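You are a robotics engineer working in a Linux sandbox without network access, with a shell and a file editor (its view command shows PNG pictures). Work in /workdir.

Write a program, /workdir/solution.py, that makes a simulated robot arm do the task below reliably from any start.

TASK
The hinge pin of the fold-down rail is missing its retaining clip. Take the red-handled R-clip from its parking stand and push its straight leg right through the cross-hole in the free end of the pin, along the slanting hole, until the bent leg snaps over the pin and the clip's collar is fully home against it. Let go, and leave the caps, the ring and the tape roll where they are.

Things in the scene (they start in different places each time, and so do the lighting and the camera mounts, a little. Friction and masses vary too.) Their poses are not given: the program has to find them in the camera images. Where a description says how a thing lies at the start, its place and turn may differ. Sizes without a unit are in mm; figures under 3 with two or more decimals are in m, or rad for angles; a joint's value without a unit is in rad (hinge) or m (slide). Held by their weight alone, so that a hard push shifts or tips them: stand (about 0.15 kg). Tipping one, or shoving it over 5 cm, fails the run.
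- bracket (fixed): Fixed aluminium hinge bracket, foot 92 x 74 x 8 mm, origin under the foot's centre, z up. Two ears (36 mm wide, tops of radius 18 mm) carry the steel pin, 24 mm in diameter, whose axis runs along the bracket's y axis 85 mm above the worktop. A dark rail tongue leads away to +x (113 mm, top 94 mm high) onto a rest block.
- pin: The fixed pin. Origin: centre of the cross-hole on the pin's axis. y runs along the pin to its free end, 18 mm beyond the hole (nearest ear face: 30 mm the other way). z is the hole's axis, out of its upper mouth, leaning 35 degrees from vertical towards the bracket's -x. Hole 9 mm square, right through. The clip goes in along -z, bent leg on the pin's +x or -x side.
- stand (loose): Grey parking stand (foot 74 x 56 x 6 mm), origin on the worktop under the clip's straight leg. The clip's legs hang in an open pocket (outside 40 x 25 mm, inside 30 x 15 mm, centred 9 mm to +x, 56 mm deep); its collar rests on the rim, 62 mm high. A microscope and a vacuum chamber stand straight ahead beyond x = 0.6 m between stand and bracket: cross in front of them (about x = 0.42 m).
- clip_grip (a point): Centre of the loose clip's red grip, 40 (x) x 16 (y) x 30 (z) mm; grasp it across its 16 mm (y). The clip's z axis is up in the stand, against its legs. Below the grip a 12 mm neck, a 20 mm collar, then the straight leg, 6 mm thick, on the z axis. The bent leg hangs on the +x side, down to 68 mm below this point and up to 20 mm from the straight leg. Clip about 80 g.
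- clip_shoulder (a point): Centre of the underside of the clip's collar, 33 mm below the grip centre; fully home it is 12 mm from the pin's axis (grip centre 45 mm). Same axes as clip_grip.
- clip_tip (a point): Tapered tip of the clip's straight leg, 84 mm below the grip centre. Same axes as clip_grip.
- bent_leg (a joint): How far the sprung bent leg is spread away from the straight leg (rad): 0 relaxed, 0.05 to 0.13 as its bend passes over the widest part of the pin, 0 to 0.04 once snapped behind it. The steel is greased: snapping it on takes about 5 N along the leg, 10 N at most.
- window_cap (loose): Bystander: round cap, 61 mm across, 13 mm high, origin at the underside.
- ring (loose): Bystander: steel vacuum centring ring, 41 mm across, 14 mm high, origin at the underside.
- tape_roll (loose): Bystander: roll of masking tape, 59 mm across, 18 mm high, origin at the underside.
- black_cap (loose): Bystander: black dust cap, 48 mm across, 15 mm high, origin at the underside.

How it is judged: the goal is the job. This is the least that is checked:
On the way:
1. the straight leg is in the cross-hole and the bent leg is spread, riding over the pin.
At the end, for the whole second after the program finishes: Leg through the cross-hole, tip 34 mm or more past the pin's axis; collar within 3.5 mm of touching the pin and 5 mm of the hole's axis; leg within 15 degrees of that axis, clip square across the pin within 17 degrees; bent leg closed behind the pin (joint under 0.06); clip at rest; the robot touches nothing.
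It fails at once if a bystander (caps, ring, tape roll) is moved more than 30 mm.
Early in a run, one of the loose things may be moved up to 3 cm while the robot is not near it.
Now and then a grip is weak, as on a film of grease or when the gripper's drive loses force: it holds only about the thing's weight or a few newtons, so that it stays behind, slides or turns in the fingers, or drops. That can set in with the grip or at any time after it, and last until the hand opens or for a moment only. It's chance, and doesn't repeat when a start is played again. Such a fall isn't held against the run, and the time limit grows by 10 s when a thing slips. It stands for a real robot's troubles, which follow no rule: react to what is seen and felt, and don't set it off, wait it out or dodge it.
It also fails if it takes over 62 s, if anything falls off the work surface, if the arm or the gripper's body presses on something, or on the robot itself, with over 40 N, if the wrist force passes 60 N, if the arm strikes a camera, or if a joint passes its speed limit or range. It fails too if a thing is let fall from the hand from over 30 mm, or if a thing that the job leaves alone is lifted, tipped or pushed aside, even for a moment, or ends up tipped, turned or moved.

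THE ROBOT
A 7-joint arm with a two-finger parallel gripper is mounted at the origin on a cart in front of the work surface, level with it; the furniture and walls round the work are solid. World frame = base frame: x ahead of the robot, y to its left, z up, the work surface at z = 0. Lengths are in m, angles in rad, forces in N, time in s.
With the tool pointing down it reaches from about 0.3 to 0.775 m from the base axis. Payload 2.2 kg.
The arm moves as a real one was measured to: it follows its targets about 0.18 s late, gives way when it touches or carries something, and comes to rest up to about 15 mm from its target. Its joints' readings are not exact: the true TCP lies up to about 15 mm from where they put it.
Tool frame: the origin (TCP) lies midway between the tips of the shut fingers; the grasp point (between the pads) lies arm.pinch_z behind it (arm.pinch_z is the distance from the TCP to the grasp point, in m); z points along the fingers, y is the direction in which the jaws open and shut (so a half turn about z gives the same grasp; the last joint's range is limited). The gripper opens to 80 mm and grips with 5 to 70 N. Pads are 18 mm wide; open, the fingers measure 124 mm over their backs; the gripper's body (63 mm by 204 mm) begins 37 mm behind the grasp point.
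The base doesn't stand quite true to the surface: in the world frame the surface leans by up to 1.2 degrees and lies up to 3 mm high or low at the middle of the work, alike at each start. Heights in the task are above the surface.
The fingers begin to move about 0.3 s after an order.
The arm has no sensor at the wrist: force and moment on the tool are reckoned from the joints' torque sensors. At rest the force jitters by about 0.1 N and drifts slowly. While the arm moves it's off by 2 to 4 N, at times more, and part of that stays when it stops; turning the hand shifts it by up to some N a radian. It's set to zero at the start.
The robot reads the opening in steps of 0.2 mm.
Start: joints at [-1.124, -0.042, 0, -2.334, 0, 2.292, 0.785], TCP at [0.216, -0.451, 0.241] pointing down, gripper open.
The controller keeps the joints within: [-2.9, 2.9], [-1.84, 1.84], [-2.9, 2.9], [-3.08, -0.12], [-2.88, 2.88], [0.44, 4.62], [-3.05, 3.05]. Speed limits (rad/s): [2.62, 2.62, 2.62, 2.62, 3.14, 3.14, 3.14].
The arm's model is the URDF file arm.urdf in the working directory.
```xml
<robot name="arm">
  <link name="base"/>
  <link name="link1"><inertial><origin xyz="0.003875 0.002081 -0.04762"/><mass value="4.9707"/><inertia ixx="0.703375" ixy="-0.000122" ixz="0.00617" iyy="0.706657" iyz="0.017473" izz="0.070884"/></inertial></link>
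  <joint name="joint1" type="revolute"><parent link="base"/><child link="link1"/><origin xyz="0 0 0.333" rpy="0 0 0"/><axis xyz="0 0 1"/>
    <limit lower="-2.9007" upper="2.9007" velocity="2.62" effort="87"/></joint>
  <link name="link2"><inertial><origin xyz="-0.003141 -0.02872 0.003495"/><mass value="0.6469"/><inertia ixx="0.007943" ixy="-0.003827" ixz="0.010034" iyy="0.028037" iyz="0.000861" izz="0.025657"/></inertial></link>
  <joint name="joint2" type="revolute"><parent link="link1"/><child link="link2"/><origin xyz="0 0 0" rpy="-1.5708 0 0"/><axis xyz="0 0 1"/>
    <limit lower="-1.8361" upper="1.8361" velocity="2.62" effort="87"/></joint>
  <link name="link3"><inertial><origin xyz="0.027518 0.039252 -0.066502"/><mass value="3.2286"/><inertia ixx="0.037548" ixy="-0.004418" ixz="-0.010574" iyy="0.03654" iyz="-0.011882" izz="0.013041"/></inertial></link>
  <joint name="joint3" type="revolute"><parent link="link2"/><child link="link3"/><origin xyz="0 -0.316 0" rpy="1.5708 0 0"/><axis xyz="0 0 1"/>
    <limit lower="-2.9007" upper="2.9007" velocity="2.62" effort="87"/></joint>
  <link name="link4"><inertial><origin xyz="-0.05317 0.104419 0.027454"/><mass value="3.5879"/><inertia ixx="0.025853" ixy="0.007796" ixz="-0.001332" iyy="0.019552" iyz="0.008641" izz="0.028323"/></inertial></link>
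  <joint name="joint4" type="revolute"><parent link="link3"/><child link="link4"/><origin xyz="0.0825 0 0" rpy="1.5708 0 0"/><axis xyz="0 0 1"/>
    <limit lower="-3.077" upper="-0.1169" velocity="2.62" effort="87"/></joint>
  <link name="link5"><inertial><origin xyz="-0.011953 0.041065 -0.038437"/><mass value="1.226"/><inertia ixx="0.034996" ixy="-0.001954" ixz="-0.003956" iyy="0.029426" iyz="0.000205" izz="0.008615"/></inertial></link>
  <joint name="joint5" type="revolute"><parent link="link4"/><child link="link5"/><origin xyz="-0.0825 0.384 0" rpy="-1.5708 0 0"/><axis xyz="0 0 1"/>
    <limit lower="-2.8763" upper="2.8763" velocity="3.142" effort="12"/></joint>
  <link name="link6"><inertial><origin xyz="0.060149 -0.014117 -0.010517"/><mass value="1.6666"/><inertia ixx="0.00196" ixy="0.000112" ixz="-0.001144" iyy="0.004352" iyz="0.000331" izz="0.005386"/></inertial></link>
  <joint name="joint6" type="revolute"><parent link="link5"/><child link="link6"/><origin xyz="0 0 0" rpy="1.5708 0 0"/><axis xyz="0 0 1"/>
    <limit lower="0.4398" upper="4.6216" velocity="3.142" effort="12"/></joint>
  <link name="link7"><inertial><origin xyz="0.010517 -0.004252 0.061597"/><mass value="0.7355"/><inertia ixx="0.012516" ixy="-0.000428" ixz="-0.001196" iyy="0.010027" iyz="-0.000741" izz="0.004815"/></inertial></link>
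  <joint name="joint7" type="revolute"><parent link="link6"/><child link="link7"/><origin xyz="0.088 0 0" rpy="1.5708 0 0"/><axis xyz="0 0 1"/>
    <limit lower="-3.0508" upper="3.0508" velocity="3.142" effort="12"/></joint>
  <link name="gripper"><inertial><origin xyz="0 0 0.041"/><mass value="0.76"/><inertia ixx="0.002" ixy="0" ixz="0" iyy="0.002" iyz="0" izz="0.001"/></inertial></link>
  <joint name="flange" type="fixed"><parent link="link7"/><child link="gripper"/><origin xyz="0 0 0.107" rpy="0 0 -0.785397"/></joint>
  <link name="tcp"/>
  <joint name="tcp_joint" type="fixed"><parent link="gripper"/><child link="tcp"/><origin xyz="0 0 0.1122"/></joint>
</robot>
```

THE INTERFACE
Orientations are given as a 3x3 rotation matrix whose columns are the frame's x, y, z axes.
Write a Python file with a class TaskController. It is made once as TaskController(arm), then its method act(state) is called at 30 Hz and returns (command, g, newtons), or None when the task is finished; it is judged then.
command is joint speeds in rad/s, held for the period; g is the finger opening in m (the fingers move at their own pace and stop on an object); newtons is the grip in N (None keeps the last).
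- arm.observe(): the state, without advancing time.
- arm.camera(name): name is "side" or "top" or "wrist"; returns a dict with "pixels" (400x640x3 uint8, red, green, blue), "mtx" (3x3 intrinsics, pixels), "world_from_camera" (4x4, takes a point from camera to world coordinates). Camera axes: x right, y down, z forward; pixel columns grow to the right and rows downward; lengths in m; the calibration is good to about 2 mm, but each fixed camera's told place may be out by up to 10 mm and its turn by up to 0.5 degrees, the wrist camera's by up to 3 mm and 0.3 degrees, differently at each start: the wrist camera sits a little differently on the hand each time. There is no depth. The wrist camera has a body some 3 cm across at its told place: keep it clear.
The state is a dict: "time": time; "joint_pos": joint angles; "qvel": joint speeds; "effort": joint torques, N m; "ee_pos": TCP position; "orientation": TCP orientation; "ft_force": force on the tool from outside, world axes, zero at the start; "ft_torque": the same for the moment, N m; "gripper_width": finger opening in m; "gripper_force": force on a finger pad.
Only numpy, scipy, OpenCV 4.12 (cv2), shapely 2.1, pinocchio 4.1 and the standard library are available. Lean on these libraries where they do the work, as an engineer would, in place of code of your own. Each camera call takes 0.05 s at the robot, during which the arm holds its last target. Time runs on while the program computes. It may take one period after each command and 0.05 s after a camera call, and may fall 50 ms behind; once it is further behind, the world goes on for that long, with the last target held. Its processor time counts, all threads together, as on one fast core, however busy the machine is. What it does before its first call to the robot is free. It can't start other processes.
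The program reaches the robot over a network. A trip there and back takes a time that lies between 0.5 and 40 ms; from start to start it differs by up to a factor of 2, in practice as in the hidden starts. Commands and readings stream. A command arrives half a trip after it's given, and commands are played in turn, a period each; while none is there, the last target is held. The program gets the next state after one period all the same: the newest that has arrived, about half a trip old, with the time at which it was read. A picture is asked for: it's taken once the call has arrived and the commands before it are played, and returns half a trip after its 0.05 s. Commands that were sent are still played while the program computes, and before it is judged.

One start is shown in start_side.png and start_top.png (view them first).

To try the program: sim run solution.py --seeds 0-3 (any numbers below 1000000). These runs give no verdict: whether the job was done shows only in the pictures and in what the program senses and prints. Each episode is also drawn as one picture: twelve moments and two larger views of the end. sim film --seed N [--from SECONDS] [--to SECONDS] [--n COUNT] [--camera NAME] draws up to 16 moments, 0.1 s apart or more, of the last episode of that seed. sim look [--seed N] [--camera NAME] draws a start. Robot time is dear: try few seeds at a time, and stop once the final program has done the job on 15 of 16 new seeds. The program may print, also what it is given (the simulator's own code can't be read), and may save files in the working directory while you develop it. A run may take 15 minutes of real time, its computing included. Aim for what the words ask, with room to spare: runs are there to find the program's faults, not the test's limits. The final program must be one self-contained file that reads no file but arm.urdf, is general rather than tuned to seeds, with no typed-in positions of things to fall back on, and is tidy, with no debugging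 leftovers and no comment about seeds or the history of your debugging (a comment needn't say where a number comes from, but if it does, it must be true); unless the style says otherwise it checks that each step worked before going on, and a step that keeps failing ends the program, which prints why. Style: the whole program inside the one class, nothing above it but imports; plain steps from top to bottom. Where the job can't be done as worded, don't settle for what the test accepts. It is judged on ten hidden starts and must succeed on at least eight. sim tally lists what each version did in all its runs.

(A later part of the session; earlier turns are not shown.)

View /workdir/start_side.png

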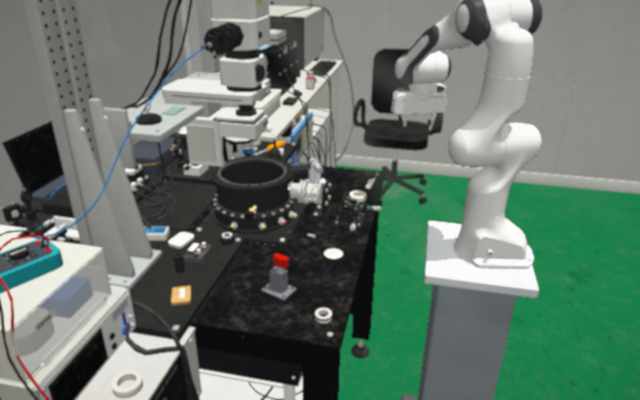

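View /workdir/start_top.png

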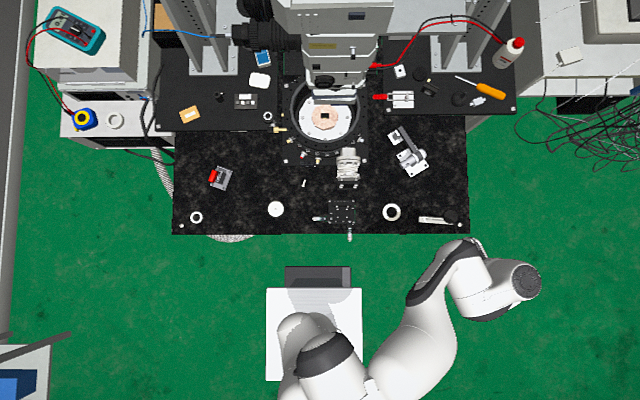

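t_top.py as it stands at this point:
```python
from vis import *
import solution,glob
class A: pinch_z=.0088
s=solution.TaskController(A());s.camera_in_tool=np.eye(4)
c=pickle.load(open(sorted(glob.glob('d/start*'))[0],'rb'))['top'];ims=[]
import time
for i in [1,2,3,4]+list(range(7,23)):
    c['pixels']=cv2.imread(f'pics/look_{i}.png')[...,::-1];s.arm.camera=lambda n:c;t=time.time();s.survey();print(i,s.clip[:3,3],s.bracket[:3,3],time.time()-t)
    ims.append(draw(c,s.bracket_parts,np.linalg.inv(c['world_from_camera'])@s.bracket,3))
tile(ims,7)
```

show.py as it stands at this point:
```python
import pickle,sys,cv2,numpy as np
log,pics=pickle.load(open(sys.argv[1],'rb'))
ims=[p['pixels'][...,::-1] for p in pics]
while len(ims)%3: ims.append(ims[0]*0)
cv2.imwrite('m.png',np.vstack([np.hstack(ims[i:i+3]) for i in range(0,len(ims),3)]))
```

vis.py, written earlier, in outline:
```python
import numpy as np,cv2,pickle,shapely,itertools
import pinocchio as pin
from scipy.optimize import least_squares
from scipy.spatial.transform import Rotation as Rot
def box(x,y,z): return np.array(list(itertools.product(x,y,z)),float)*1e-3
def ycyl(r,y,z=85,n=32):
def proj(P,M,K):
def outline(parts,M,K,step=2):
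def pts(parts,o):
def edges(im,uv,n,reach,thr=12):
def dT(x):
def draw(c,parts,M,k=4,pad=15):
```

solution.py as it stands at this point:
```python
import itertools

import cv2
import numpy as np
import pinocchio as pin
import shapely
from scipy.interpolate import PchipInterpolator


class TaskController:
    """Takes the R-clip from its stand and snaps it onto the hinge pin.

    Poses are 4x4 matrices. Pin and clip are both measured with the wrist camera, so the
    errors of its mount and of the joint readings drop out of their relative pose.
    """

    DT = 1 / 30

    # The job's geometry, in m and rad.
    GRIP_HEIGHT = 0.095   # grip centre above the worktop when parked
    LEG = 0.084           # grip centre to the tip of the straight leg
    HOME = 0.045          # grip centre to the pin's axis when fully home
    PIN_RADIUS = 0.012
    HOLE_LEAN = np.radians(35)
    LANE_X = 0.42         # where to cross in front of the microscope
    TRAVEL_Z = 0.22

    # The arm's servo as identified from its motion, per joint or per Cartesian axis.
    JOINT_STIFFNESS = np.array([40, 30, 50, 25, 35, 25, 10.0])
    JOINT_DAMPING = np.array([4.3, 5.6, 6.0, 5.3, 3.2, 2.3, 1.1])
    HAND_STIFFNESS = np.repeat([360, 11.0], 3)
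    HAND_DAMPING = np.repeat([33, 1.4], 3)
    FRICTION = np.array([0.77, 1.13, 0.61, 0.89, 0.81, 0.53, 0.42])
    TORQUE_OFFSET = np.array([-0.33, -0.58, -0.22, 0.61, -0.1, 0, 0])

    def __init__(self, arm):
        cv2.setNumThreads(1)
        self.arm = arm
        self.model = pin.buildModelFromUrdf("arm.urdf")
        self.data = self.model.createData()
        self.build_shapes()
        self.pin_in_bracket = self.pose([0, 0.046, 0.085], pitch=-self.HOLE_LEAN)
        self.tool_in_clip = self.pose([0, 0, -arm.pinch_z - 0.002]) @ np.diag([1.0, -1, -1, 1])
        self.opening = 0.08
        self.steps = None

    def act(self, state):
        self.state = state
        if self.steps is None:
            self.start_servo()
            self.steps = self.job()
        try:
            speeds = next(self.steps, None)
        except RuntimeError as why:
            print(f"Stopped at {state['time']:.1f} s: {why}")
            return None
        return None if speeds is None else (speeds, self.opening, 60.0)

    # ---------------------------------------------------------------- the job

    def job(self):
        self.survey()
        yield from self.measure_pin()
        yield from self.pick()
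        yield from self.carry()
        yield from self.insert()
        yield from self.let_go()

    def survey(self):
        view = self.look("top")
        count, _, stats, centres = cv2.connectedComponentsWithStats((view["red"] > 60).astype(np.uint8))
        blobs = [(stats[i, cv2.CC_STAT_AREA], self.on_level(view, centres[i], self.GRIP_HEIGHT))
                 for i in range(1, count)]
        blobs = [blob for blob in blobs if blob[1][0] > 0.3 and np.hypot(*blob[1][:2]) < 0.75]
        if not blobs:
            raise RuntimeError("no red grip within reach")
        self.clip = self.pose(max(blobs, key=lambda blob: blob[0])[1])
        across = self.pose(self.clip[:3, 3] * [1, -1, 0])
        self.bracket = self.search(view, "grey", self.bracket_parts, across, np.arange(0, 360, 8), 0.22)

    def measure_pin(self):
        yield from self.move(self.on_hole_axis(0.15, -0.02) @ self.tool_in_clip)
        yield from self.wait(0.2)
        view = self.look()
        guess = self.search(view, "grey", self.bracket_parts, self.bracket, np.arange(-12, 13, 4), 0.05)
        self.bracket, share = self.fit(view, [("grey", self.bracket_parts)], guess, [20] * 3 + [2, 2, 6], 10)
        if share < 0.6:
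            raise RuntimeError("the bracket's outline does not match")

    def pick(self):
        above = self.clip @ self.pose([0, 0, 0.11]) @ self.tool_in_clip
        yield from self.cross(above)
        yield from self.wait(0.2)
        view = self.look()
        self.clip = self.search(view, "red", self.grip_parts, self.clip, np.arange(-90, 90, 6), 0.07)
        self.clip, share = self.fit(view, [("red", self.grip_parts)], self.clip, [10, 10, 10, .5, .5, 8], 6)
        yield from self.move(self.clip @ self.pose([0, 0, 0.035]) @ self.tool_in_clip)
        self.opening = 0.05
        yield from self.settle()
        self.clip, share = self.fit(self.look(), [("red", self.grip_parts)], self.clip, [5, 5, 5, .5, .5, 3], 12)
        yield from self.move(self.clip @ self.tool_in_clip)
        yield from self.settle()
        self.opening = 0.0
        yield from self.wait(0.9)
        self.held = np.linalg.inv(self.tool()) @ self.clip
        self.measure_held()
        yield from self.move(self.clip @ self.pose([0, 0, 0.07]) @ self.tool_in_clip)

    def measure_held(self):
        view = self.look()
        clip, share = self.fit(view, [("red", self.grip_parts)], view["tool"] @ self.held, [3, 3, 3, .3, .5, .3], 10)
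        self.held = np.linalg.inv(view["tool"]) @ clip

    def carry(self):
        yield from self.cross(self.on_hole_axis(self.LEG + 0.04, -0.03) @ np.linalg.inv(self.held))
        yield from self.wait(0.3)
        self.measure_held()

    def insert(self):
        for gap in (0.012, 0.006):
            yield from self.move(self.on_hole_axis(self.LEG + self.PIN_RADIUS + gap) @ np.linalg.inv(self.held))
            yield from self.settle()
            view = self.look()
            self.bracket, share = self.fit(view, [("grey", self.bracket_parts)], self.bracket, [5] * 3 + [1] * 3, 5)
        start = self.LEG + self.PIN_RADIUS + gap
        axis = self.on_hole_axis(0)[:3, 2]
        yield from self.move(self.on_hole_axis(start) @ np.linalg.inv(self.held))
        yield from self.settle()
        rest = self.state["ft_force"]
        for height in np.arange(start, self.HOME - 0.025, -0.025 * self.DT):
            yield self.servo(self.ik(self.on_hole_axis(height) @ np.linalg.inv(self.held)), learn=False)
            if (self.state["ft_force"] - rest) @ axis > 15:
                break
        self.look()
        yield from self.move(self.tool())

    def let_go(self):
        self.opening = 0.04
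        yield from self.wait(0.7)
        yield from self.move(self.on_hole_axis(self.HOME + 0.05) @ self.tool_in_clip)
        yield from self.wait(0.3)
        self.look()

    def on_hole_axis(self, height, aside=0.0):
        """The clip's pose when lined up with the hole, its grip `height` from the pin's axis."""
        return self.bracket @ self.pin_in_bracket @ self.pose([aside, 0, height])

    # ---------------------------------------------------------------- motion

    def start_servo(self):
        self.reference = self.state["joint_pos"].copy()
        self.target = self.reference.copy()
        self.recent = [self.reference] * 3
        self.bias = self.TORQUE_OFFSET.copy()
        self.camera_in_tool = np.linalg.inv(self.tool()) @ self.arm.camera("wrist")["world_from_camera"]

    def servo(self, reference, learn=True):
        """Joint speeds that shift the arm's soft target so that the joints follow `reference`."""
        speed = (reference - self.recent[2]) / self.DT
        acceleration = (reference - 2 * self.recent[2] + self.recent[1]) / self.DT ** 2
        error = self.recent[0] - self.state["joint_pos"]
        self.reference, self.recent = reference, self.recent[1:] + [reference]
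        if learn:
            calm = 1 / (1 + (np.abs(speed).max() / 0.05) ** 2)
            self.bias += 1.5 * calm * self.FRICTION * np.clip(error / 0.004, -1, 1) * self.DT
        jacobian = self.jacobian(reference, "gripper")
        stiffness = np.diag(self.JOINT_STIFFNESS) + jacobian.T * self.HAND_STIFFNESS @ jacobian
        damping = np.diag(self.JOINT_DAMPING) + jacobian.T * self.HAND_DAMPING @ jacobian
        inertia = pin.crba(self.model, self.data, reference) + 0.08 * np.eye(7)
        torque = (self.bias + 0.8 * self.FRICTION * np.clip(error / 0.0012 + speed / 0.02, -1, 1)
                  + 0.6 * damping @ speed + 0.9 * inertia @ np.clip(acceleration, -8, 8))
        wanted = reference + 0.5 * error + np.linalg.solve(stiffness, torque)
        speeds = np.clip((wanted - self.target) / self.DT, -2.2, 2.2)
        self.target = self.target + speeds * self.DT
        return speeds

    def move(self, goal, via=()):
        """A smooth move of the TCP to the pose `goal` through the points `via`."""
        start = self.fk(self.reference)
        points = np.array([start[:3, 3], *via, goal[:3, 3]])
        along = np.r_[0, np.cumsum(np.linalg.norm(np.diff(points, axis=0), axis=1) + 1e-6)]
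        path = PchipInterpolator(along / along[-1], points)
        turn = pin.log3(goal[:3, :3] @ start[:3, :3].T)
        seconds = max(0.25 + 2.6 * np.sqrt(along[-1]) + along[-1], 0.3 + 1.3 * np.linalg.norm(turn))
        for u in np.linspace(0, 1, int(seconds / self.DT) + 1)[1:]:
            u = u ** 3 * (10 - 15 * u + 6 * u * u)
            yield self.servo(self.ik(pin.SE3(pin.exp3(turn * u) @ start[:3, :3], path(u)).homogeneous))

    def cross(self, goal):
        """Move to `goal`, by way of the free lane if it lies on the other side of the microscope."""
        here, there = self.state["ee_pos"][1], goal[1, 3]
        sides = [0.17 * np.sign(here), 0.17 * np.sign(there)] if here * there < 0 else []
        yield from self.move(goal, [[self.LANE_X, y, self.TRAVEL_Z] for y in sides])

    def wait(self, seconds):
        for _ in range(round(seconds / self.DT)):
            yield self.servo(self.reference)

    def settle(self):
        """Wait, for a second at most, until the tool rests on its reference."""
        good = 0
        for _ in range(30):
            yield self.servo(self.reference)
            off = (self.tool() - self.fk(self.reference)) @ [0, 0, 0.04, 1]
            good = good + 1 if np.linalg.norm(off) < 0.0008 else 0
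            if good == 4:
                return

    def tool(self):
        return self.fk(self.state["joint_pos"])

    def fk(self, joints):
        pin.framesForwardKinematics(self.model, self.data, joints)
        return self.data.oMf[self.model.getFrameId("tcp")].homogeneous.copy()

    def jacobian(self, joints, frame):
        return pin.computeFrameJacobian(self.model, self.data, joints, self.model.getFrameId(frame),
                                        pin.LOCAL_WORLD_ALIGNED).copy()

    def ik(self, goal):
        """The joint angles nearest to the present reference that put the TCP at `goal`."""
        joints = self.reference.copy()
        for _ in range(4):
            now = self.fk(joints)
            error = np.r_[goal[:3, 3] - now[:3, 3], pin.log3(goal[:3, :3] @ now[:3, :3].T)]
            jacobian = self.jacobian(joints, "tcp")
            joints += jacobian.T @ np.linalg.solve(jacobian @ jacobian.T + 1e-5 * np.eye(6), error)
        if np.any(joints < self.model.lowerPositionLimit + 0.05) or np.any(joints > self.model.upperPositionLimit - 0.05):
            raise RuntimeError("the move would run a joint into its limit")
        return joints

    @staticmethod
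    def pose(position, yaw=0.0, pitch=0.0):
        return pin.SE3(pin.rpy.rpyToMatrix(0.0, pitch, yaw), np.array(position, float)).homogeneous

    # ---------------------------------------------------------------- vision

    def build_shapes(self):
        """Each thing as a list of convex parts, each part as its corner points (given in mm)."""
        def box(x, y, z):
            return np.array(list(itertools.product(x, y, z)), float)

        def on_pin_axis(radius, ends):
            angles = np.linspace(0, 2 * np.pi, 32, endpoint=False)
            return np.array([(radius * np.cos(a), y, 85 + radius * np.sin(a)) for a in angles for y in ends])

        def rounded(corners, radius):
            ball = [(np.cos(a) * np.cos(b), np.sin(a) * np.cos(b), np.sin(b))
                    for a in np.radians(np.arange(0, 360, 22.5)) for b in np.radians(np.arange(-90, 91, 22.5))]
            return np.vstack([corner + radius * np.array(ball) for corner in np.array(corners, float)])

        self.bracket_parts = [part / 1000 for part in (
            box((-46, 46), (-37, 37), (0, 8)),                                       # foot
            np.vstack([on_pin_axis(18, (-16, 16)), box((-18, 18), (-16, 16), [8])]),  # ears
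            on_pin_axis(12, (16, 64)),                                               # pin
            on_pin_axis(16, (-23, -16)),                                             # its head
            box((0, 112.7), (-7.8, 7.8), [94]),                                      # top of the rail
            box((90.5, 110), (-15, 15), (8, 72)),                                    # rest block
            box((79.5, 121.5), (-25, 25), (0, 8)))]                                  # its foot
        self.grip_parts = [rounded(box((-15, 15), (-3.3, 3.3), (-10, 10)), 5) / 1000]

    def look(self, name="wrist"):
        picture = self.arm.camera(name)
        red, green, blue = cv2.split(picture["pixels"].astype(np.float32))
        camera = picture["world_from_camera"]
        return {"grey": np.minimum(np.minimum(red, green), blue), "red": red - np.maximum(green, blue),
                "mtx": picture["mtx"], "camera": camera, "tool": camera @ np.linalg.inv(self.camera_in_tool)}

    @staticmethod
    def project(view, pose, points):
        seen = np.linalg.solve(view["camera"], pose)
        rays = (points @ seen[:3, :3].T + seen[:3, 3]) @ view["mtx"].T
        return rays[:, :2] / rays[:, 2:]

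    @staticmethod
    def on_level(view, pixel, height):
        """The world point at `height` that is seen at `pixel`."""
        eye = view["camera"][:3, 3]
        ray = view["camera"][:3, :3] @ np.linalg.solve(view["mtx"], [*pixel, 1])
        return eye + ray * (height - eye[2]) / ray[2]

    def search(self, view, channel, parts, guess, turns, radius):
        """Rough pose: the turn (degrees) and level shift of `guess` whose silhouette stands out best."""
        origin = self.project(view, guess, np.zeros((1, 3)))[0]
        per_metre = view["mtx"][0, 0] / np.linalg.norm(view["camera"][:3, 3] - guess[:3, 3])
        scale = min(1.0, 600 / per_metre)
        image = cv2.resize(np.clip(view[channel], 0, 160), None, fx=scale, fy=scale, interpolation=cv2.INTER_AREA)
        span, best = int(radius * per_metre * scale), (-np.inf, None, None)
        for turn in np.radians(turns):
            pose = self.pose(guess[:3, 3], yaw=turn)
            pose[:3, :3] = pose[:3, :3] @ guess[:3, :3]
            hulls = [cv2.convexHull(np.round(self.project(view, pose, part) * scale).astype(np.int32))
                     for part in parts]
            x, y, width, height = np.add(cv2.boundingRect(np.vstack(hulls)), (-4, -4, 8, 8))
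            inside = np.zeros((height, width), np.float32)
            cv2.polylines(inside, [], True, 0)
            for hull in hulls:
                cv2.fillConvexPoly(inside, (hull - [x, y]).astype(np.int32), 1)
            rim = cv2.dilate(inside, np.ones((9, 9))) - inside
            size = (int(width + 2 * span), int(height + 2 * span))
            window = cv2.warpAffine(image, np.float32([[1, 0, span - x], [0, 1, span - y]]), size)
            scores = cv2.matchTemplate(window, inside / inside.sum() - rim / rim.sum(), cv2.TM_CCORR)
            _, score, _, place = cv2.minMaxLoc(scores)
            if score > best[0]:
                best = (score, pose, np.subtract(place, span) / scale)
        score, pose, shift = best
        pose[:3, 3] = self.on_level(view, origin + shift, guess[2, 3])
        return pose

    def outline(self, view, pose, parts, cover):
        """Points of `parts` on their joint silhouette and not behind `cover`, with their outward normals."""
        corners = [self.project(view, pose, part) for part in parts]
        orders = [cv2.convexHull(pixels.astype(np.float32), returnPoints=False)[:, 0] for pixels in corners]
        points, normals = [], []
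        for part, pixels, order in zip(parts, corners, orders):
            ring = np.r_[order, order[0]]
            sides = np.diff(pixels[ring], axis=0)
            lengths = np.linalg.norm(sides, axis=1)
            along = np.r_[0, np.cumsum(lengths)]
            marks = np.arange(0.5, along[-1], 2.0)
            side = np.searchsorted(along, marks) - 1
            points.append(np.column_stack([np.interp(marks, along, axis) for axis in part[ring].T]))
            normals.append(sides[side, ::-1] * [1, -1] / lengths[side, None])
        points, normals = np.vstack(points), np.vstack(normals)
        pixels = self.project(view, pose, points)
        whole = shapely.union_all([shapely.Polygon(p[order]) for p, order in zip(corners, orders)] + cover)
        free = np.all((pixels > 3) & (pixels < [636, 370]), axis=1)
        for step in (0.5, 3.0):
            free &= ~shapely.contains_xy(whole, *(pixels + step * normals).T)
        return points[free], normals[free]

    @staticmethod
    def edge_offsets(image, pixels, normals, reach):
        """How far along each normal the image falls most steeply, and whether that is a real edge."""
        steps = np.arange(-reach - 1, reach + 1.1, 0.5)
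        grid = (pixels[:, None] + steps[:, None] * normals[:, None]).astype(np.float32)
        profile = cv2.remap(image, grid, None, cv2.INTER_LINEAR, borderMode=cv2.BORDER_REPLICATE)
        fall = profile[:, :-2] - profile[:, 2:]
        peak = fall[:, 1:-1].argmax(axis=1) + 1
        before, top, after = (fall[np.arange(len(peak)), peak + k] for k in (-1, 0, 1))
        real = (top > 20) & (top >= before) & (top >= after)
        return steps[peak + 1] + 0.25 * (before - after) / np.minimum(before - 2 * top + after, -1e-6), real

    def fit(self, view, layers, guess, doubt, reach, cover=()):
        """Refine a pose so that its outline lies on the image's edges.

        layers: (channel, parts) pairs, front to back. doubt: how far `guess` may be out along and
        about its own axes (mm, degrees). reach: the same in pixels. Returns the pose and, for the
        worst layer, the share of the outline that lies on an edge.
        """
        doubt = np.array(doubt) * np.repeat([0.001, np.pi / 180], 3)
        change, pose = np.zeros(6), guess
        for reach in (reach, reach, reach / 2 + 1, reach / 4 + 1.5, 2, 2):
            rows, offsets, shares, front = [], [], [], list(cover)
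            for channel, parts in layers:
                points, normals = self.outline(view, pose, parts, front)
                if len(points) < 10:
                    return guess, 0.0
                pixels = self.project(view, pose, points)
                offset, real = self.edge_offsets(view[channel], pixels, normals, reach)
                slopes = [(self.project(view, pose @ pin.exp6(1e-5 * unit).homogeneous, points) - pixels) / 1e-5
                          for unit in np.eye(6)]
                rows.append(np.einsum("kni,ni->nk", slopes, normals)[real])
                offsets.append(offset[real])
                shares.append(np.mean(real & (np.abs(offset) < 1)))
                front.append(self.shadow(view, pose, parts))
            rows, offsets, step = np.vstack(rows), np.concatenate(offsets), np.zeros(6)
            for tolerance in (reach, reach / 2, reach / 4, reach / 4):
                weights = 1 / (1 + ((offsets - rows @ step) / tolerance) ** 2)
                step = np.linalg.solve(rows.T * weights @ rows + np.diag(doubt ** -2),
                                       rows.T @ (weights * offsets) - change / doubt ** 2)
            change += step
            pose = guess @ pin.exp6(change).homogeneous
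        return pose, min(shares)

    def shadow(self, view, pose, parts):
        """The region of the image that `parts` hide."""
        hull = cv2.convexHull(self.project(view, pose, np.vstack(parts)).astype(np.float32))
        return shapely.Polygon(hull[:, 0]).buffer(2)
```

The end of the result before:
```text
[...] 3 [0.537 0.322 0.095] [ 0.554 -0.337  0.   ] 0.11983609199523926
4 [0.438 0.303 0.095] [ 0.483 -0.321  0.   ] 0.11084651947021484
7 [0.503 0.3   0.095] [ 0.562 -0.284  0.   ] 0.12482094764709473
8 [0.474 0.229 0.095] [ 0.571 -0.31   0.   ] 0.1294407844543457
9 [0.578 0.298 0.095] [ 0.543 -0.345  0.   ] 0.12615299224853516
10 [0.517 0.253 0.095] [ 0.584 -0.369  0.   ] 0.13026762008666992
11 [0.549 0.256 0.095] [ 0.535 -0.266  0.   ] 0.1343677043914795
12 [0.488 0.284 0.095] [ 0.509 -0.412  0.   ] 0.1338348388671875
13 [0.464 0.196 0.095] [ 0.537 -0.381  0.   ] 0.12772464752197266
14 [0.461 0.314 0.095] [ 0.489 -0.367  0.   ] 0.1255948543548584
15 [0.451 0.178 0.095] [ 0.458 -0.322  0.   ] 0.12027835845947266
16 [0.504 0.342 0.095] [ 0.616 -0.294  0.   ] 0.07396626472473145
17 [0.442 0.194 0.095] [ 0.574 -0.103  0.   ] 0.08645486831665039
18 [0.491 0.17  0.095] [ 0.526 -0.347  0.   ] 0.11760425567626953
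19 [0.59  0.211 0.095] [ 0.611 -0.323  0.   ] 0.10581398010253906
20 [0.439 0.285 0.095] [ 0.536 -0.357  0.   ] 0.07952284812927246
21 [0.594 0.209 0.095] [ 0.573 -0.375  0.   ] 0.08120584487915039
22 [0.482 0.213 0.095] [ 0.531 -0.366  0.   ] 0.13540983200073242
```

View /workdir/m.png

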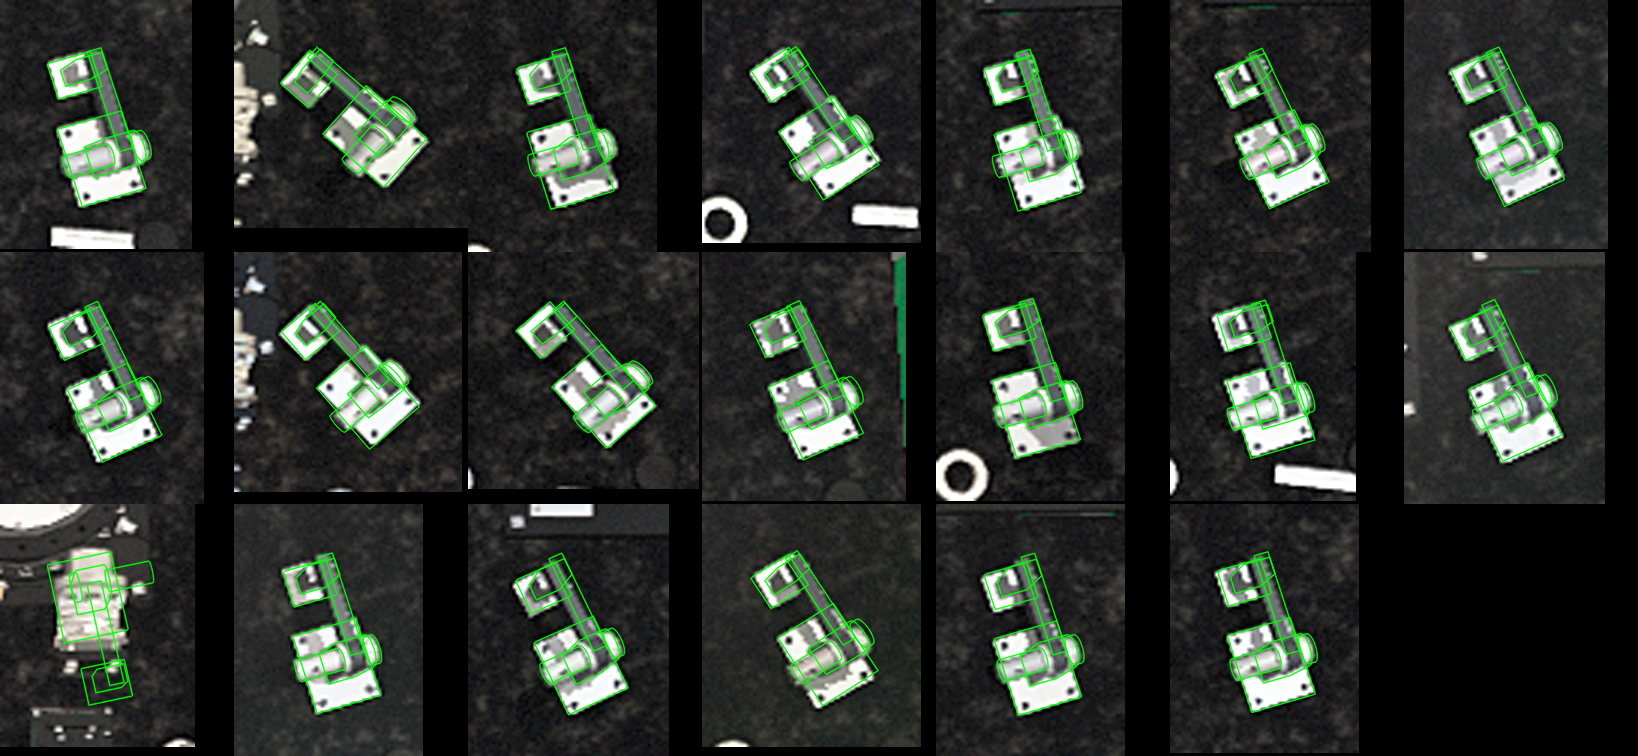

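```bash
cd /workdir; python3 - <<'E'
s=open('solution.py').read()
s=s.replace("""        across = self.pose(self.clip[:3, 3] * [1, -1, 0])
        self.bracket = self.search(view, "grey", self.bracket_parts, across, np.arange(0, 360, 8), 0.22)""","""        other_side = self.pose([0.54, -0.4 * np.sign(self.clip[1, 3]), 0])
        self.bracket = self.search(view, "grey", self.bracket_parts, other_side, np.arange(0, 360, 8), 0.23)""").replace("            cv2.polylines(inside, [], True, 0)\n","")
open('solution.py','w').write(s)
E
python3 t_top.py | awk '{print $5,$6,$7,$8}' | tr '\n' ' '; cat solution.py dev_tail.txt > dev.py; cat >> dev.py <<'E'
_D=TaskController
class TaskController(_D):
    def job(s):
        yield from super().job()
        B=s.bracket@s.pose([-.01,.046,.1])
        for yaw,pit in ((0,0),(1.0,0),(1.57,0),(1.57,.45)):
            yield from s.move(B@s.pose([0,0,0],yaw,pit)@s.pose([0.02,0,.10])@s.tool_in_clip); yield from s.wait(.4); s.look()
E
sim run dev.py --seeds 0; python3 show.py $(ls -t d/r*|head -1)
```

View /workdir/m.png

```text
[ 0.471 -0.415 0. [ 0.575 -0.273 0. [ 0.554 -0.338 0. [ 0.484 -0.322 0. [ 0.564 -0.283 0. [ 0.571 -0.307 0. [ 0.543 -0.341 0. [ 0.586 -0.367 0. [ 0.536 -0.265 0. [ 0.509 -0.413 0. [ 0.536 -0.379 0. [ 0.488 -0.364 0. [ 0.46 -0.318 0. [ 0.614 -0.291 0. [ 0.491 -0.443 0. [ 0.526 -0.344 0. [ 0.61 -0.322 0. [ 0.533 -0.351 0. [ 0.572 -0.373 0. [ 0.529 -0.362 0. seed 0: ran (30.38 s)
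  peaks (forces smoothed over 0.04 s; joint_speed as a share of its limit): {'wrist_N': 6.73, 'joint_speed': 0.8}
  printed:
    2.5 pic2 brk 0.95 [ 450.8 -376.6   90.7] [-1.8  0.3 15.4] 32ms
    5.9 pic3 clip 1.00 [471.1 285.9 104.2] [-0.4  0.  13.4] hand [-0.6  5.7 87.5] [  0.2  -0.  -13.3] 16ms
    7.6 pic4 clip 0.98 [469.3 286.7 102.1] [-1.2 -0.1 14. ] hand [-1.3 -1.3 26.1] [-0.8  0.1 -0.5] 24ms
    9.7 pic5 clip 0.95 [468.2 286.4 100.3] [-1.1 -0.3 14. ] hand [-1.1  0.7 -9.4] [0.1 0.3 0.1] 28ms
    14.2 pic6 clip 0.97 [ 357.  -398.6  173.3] [ -1.7 -34.9  16.5] hand [-1.1  0.6 -9.5] [0.3 0.5 0.1] 24ms
    16.0 pic7 brk 0.96 [ 451.5 -376.7   92.4] [-1.8  0.3 15.4] 52ms
    17.4 pic8 brk 0.93 [ 451.7 -376.7   92.4] [-1.8  0.3 15.4] 44ms
    d/r1759376.pkl
seed 0 drawn, picture: /workdir/pics/film_5_0.png
1 run
Traceback (most recent call last):
  File "/workdir/show.py", line 2, in <module>
    log,pics=pickle.load(open(sys.argv[1],'rb'))
    ^^^^^^^^
ValueError: too many values to unpack (expected 2)
```

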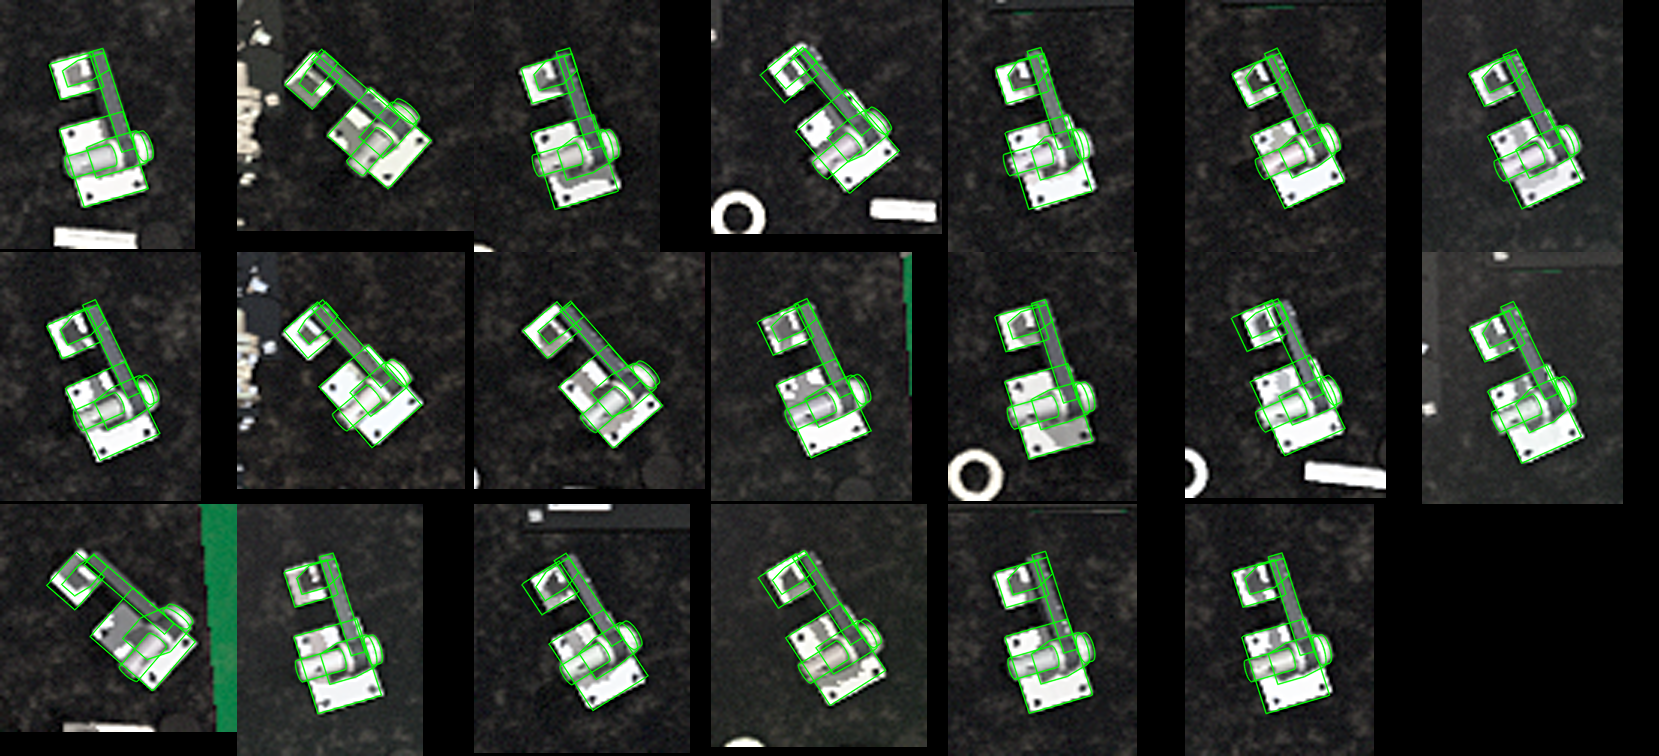

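```bash
cd /workdir; sed -i "s/^log,pics=pickle.load(open(sys.argv\[1\],'rb'))/pics=pickle.load(open(sys.argv[1],'rb'))[1][int(sys.argv[2]) if len(sys.argv)>2 else 0:]/" show.py; python3 show.py d/r1759376.pkl 6; cat > push.py <<'E'
from vis import *
import solution,sys
class A: pinch_z=.0088
s=solution.TaskController(A())
log,pics,fits=pickle.load(open(sys.argv[1],'rb'));t0,t1=map(float,sys.argv[2:4])
B=[f[3] for f in fits if len(f[1][0][1])==7 and pics[f[0]]['t']<t0+1][-1]@s.pin_in_bracket;Bi=np.linalg.inv(B)
np.set_printoptions(precision=1)
for st,r in log[::3]:
    if t0<st['time']<t1: print(f"{st['time']:.2f}",(Bi@s.fk(r))[:3,3]*1e3,(Bi@s.fk(st['joint_pos']))[:3,3]*1e3,Bi[:3,:3]@st['ft_force'],round(st['gripper_width']*1e3,1),round(st['gripper_force']))
E
python3 push.py d/r1759376.pkl 17.5 23
```

View /workdir/m.png

```text
17.57 [ 0.9  0.5 92.5] [ 0.6  0.4 92.1] [-6.9 -1.4 -0.8] 15.7 60
17.67 [ 1.   0.5 92.5] [ 0.8  0.2 92.3] [-7.3 -1.5 -0.7] 15.7 60
17.77 [ 1.   0.5 92.5] [ 0.9  0.2 92.4] [-7.3 -1.  -0.6] 15.7 60
17.87 [ 1.   0.5 92.5] [ 0.9  0.2 92.4] [-7.3 -1.  -0.6] 15.7 60
17.97 [ 1.   0.5 91.7] [ 0.9  0.2 92.4] [-7.3 -1.  -0.7] 15.7 60
18.07 [ 1.   0.5 89.2] [ 0.9  0.3 92.3] [-7.  -1.3  0.3] 15.7 60
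18.17 [ 1.   0.5 86.7] [ 1.1  1.3 90.6] [-6.6 -0.9 -1. ] 15.7 60
18.27 [ 1.   0.5 84.2] [ 1.2  2.  89. ] [-6.9 -1.2 -0.4] 15.7 60
18.37 [ 1.   0.5 81.7] [ 0.9  2.2 87.2] [-6.8 -2.   0.2] 15.7 60
18.47 [ 1.   0.5 79.2] [ 0.6  2.2 84.9] [-5.6 -1.8  0.5] 15.7 60
18.57 [ 1.   0.5 76.7] [ 0.4  2.  82.2] [-5.3 -1.3  0.7] 15.7 60
18.67 [ 1.   0.5 74.2] [ 0.6  2.1 79.1] [-6.4 -0.5  0.1] 15.7 60
18.77 [ 1.   0.5 71.7] [ 1.   2.1 76.3] [-6.3 -0.5 -0. ] 15.7 60
18.87 [ 1.   0.5 69.2] [ 0.9  2.  73.9] [-5.9 -1.3  0.1] 15.7 60
18.97 [ 1.   0.5 66.7] [ 0.7  1.9 71.7] [-5.5 -1.7 -0.2] 15.7 60
19.07 [ 1.   0.5 64.2] [ 0.4  1.8 69.5] [-5.6 -2.  -0.2] 15.7 60
19.17 [ 1.   0.5 61.7] [ 0.4  1.8 67. ] [-5.5 -0.7 -0. ] 15.7 60
19.27 [ 1.   0.5 59.2] [ 0.8  2.  64.2] [-5.7 -0.5 -0.1] 15.7 60
19.37 [ 1.   0.5 56.7] [ 1.1  2.1 61.4] [-7.2 -1.  -0.1] 15.7 60
19.47 [ 1.   0.5 54.2] [ 1.  2. 59.] [-5.9 -0.7 -0. ] 15.7 60
19.57 [ 1.   0.5 51.7] [ 1.4  1.6 57. ] [-4.  -0.4  0.8] 15.7 60
19.67 [ 1.   0.5 49.2] [ 2.5  1.1 55.5] [-3.8  0.2  1.7] 15.7 60
19.77 [ 1.   0.5 46.7] [ 3.2  0.7 53.8] [-4.2 -0.2  2.9] 15.7 60
19.87 [ 1.   0.5 44.2] [ 3.3  0.7 51.9] [-4.7 -0.8  1.8] 15.7 60
19.97 [ 1.   0.5 41.7] [ 3.4  0.9 49.2] [-4.2 -0.6  2. ] 15.7 60
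20.07 [ 1.   0.5 39.2] [ 3.4  1.4 45.8] [-3.4 -0.   0.9] 15.7 60
20.17 [ 1.   0.5 36.7] [ 3.5  1.7 42. ] [-3.6 -0.4  0.1] 15.7 60
20.27 [ 1.   0.5 34.2] [ 3.5  1.9 38.4] [-4.3 -1.  -1.2] 15.7 60
20.43 [ 1.1  0.6 33.4] [ 3.6  1.2 36.6] [-4.5 -0.9  2.6] 15.7 60
20.52 [ 1.9  1.  34.4] [ 3.6  0.9 36.7] [-4.4 -1.8 -0.6] 15.7 60
20.62 [ 3.   1.6 35.8] [ 3.6  0.9 36.7] [-4.7 -1.5  0.4] 15.7 60
20.73 [ 3.6  1.9 36.4] [ 3.6  0.9 36.7] [-4.7 -1.4  0.4] 15.7 60
20.82 [ 3.6  1.9 36.4] [ 3.6  1.  36.6] [-4.8 -2.   0.7] 15.7 60
20.93 [ 3.6  1.9 36.4] [ 3.7  1.  36.6] [-4.9 -2.1  0.8] 15.7 60
21.02 [ 3.6  1.9 36.4] [ 3.7  1.1 36.6] [-4.6 -2.   1.2] 15.7 60
21.12 [ 3.6  1.9 36.4] [ 3.8  1.3 36.6] [-5.2 -1.6  0.8] 16.8 0
21.23 [ 3.6  1.9 36.4] [ 4.   1.7 36.4] [-4.9 -1.3  1. ] 25.0 0
21.32 [ 3.6  1.9 36.4] [ 4.   1.8 36.3] [-5.  -1.3  1.2] 34.7 0
21.43 [ 3.6  1.9 36.4] [ 4.   1.8 36.3] [-4.7 -1.   1. ] 39.4 0
21.52 [ 3.6  1.9 36.6] [ 4.   1.8 36.3] [-4.8 -0.9  1. ] 39.9 0
21.62 [ 3.4  1.8 38.9] [ 4.1  1.8 36.4] [-5.1 -1.   0.7] 40.0 0
21.73 [ 3.   1.6 44.7] [ 4.3  1.2 37.9] [-5.  -0.8  0.1] 40.0 0
21.82 [ 2.3  1.2 53.5] [ 4.3  0.6 42.6] [-4.4 -0.5 -0. ] 40.0 0
21.93 [ 1.5  0.8 63.7] [ 3.7  0.2 50.4] [-4.4 -0.7  0.8] 40.0 0
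22.02 [ 0.8  0.4 73.2] [ 2.7 -0.3 60.4] [-5.3 -0.7  0.5] 40.0 0
22.12 [ 0.3  0.2 80.2] [ 1.7 -0.8 70.4] [-5.2 -0.9  0. ] 40.0 0
22.23 [ 0.   0.  83.6] [ 1.  -0.9 78.5] [-5.4 -0.2  0.1] 40.0 0
22.32 [ 0.   0.  84.2] [ 0.7 -0.6 83.1] [-5.3 -0.7  0.3] 40.0 0
22.43 [ 0.   0.  84.2] [ 0.8  0.1 84.6] [-4.6 -0.2  0.1] 40.0 0
22.52 [ 0.   0.  84.2] [ 0.6  0.3 84.8] [-4.7 -0.6 -0. ] 40.0 0
22.62 [ 0.   0.  84.2] [ 0.5  0.3 84.8] [-4.7 -0.6  0.1] 40.0 0
22.77 [ 0.5  0.  84.2] [ 0.4  0.2 84.9] [-4.9 -0.6 -0.2] 40.0 0
22.88 [ 3.3  0.  84. ] [ 0.4  0.3 84.9] [-5.3 -0.1  0.1] 40.0 0
22.98 [ 9.5  0.  83.6] [ 1.4  0.7 84.2] [-5.8 -1.5  0.9] 40.0 0
```

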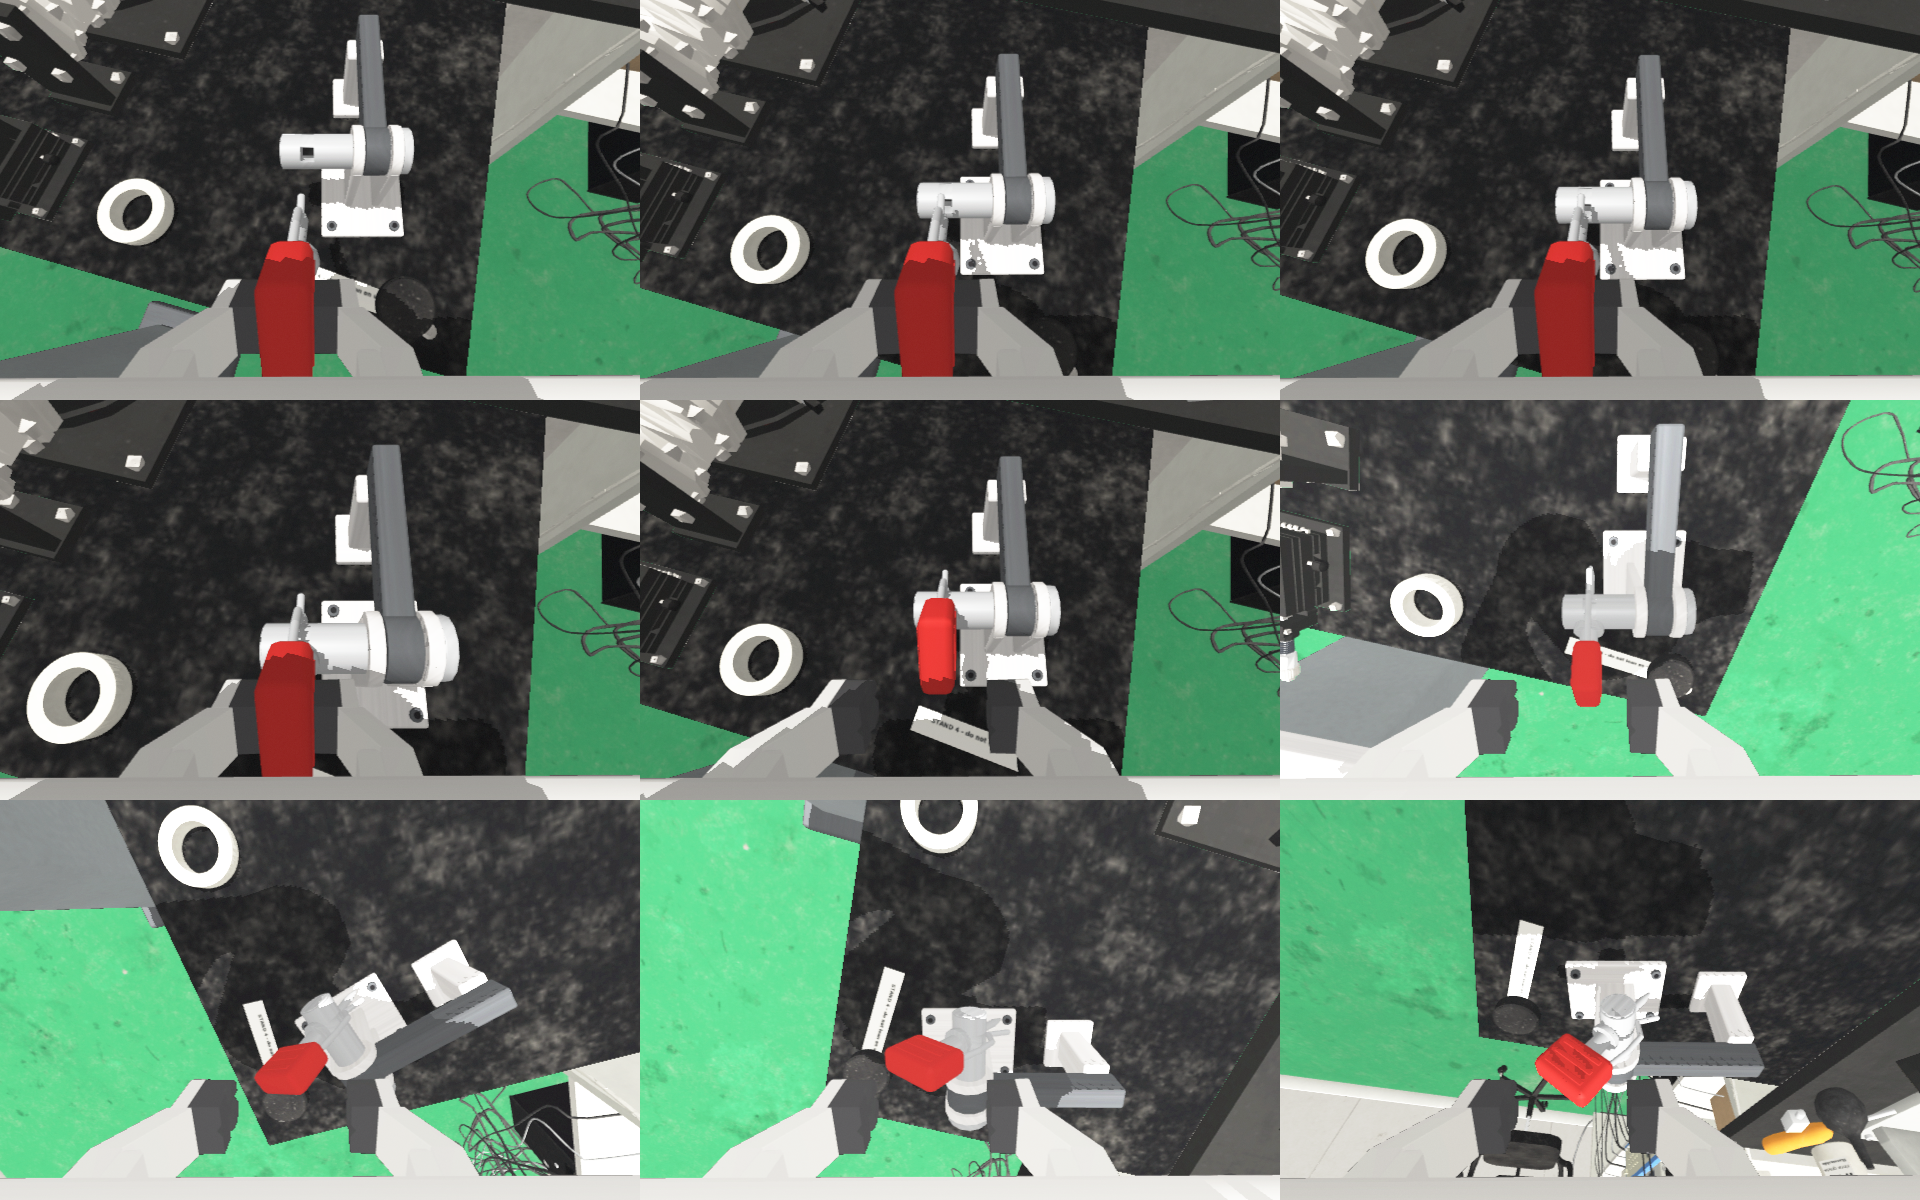

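```bash
cd /workdir; cat > leg.py <<'E'
from vis import *
import solution
class A: pinch_z=.0088
s=solution.TaskController(A());s.camera_in_tool=np.eye(4)
log,pics,fits=pickle.load(open('d/r1759376.pkl','rb'));B=fits[-1][3];ims=[]
for i in (10,11,12,13,14):
    c=pics[i];s.arm.camera=lambda n:c;v=s.look()
    b,sh=s.fit(v,[('grey',s.bracket_parts)],B,[10]*3+[2]*3,12)
    P=b@s.pin_in_bracket
    C,sh2=s.fit(v,[('red',s.grip_parts)],P@s.pose([0,0,.045]),[5,5,5,5,5,5],10)
    r=np.linalg.inv(P)@C;print(sh,sh2,r[:3,3]*1e3,np.degrees(pin.rpy.matrixToRpy(r[:3,:3])))
    if i>=12:
        X,Z=np.meshgrid(np.arange(-30,35,.1),np.arange(20,-95,-.1))
        uv=s.project(v,P@s.pose([0,0,.045]),np.c_[X.ravel(),0*X.ravel(),Z.ravel()]*1e-3).reshape(*X.shape,2).astype(np.float32)
        im=cv2.remap(c['pixels'][...,::-1].copy(),uv,None,cv2.INTER_CUBIC);im=np.clip((im.astype(float)-100)*1.65,0,255).astype(np.uint8)
        for x in range(-30,35,10):
          for z in range(20,-95,-10): cv2.circle(im,((x+30)*10,(20-z)*10),3,(255,0,0),-1)
        ims.append(im)
tile(ims,3)
E
python3 leg.py
```

View /workdir/m.png

```text
0.8546365914786967 0.9672131147540983 [-0.212  0.286 47.462] [-0.757 -5.776 -0.444]
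0.8042328042328042 1.0 [-1.853  0.396 44.841] [-0.659 -1.024  0.729]
0.6023255813953489 1.0 [ 2.26   1.677 47.857] [ 0.253 -2.992  0.435]
0.6456876456876457 1.0 [ 1.756  2.288 48.343] [-0.039 -2.542 -0.269]
0.7358490566037735 1.0 [ 0.744  0.793 46.929] [ 1.447 -2.479 -1.936]
```

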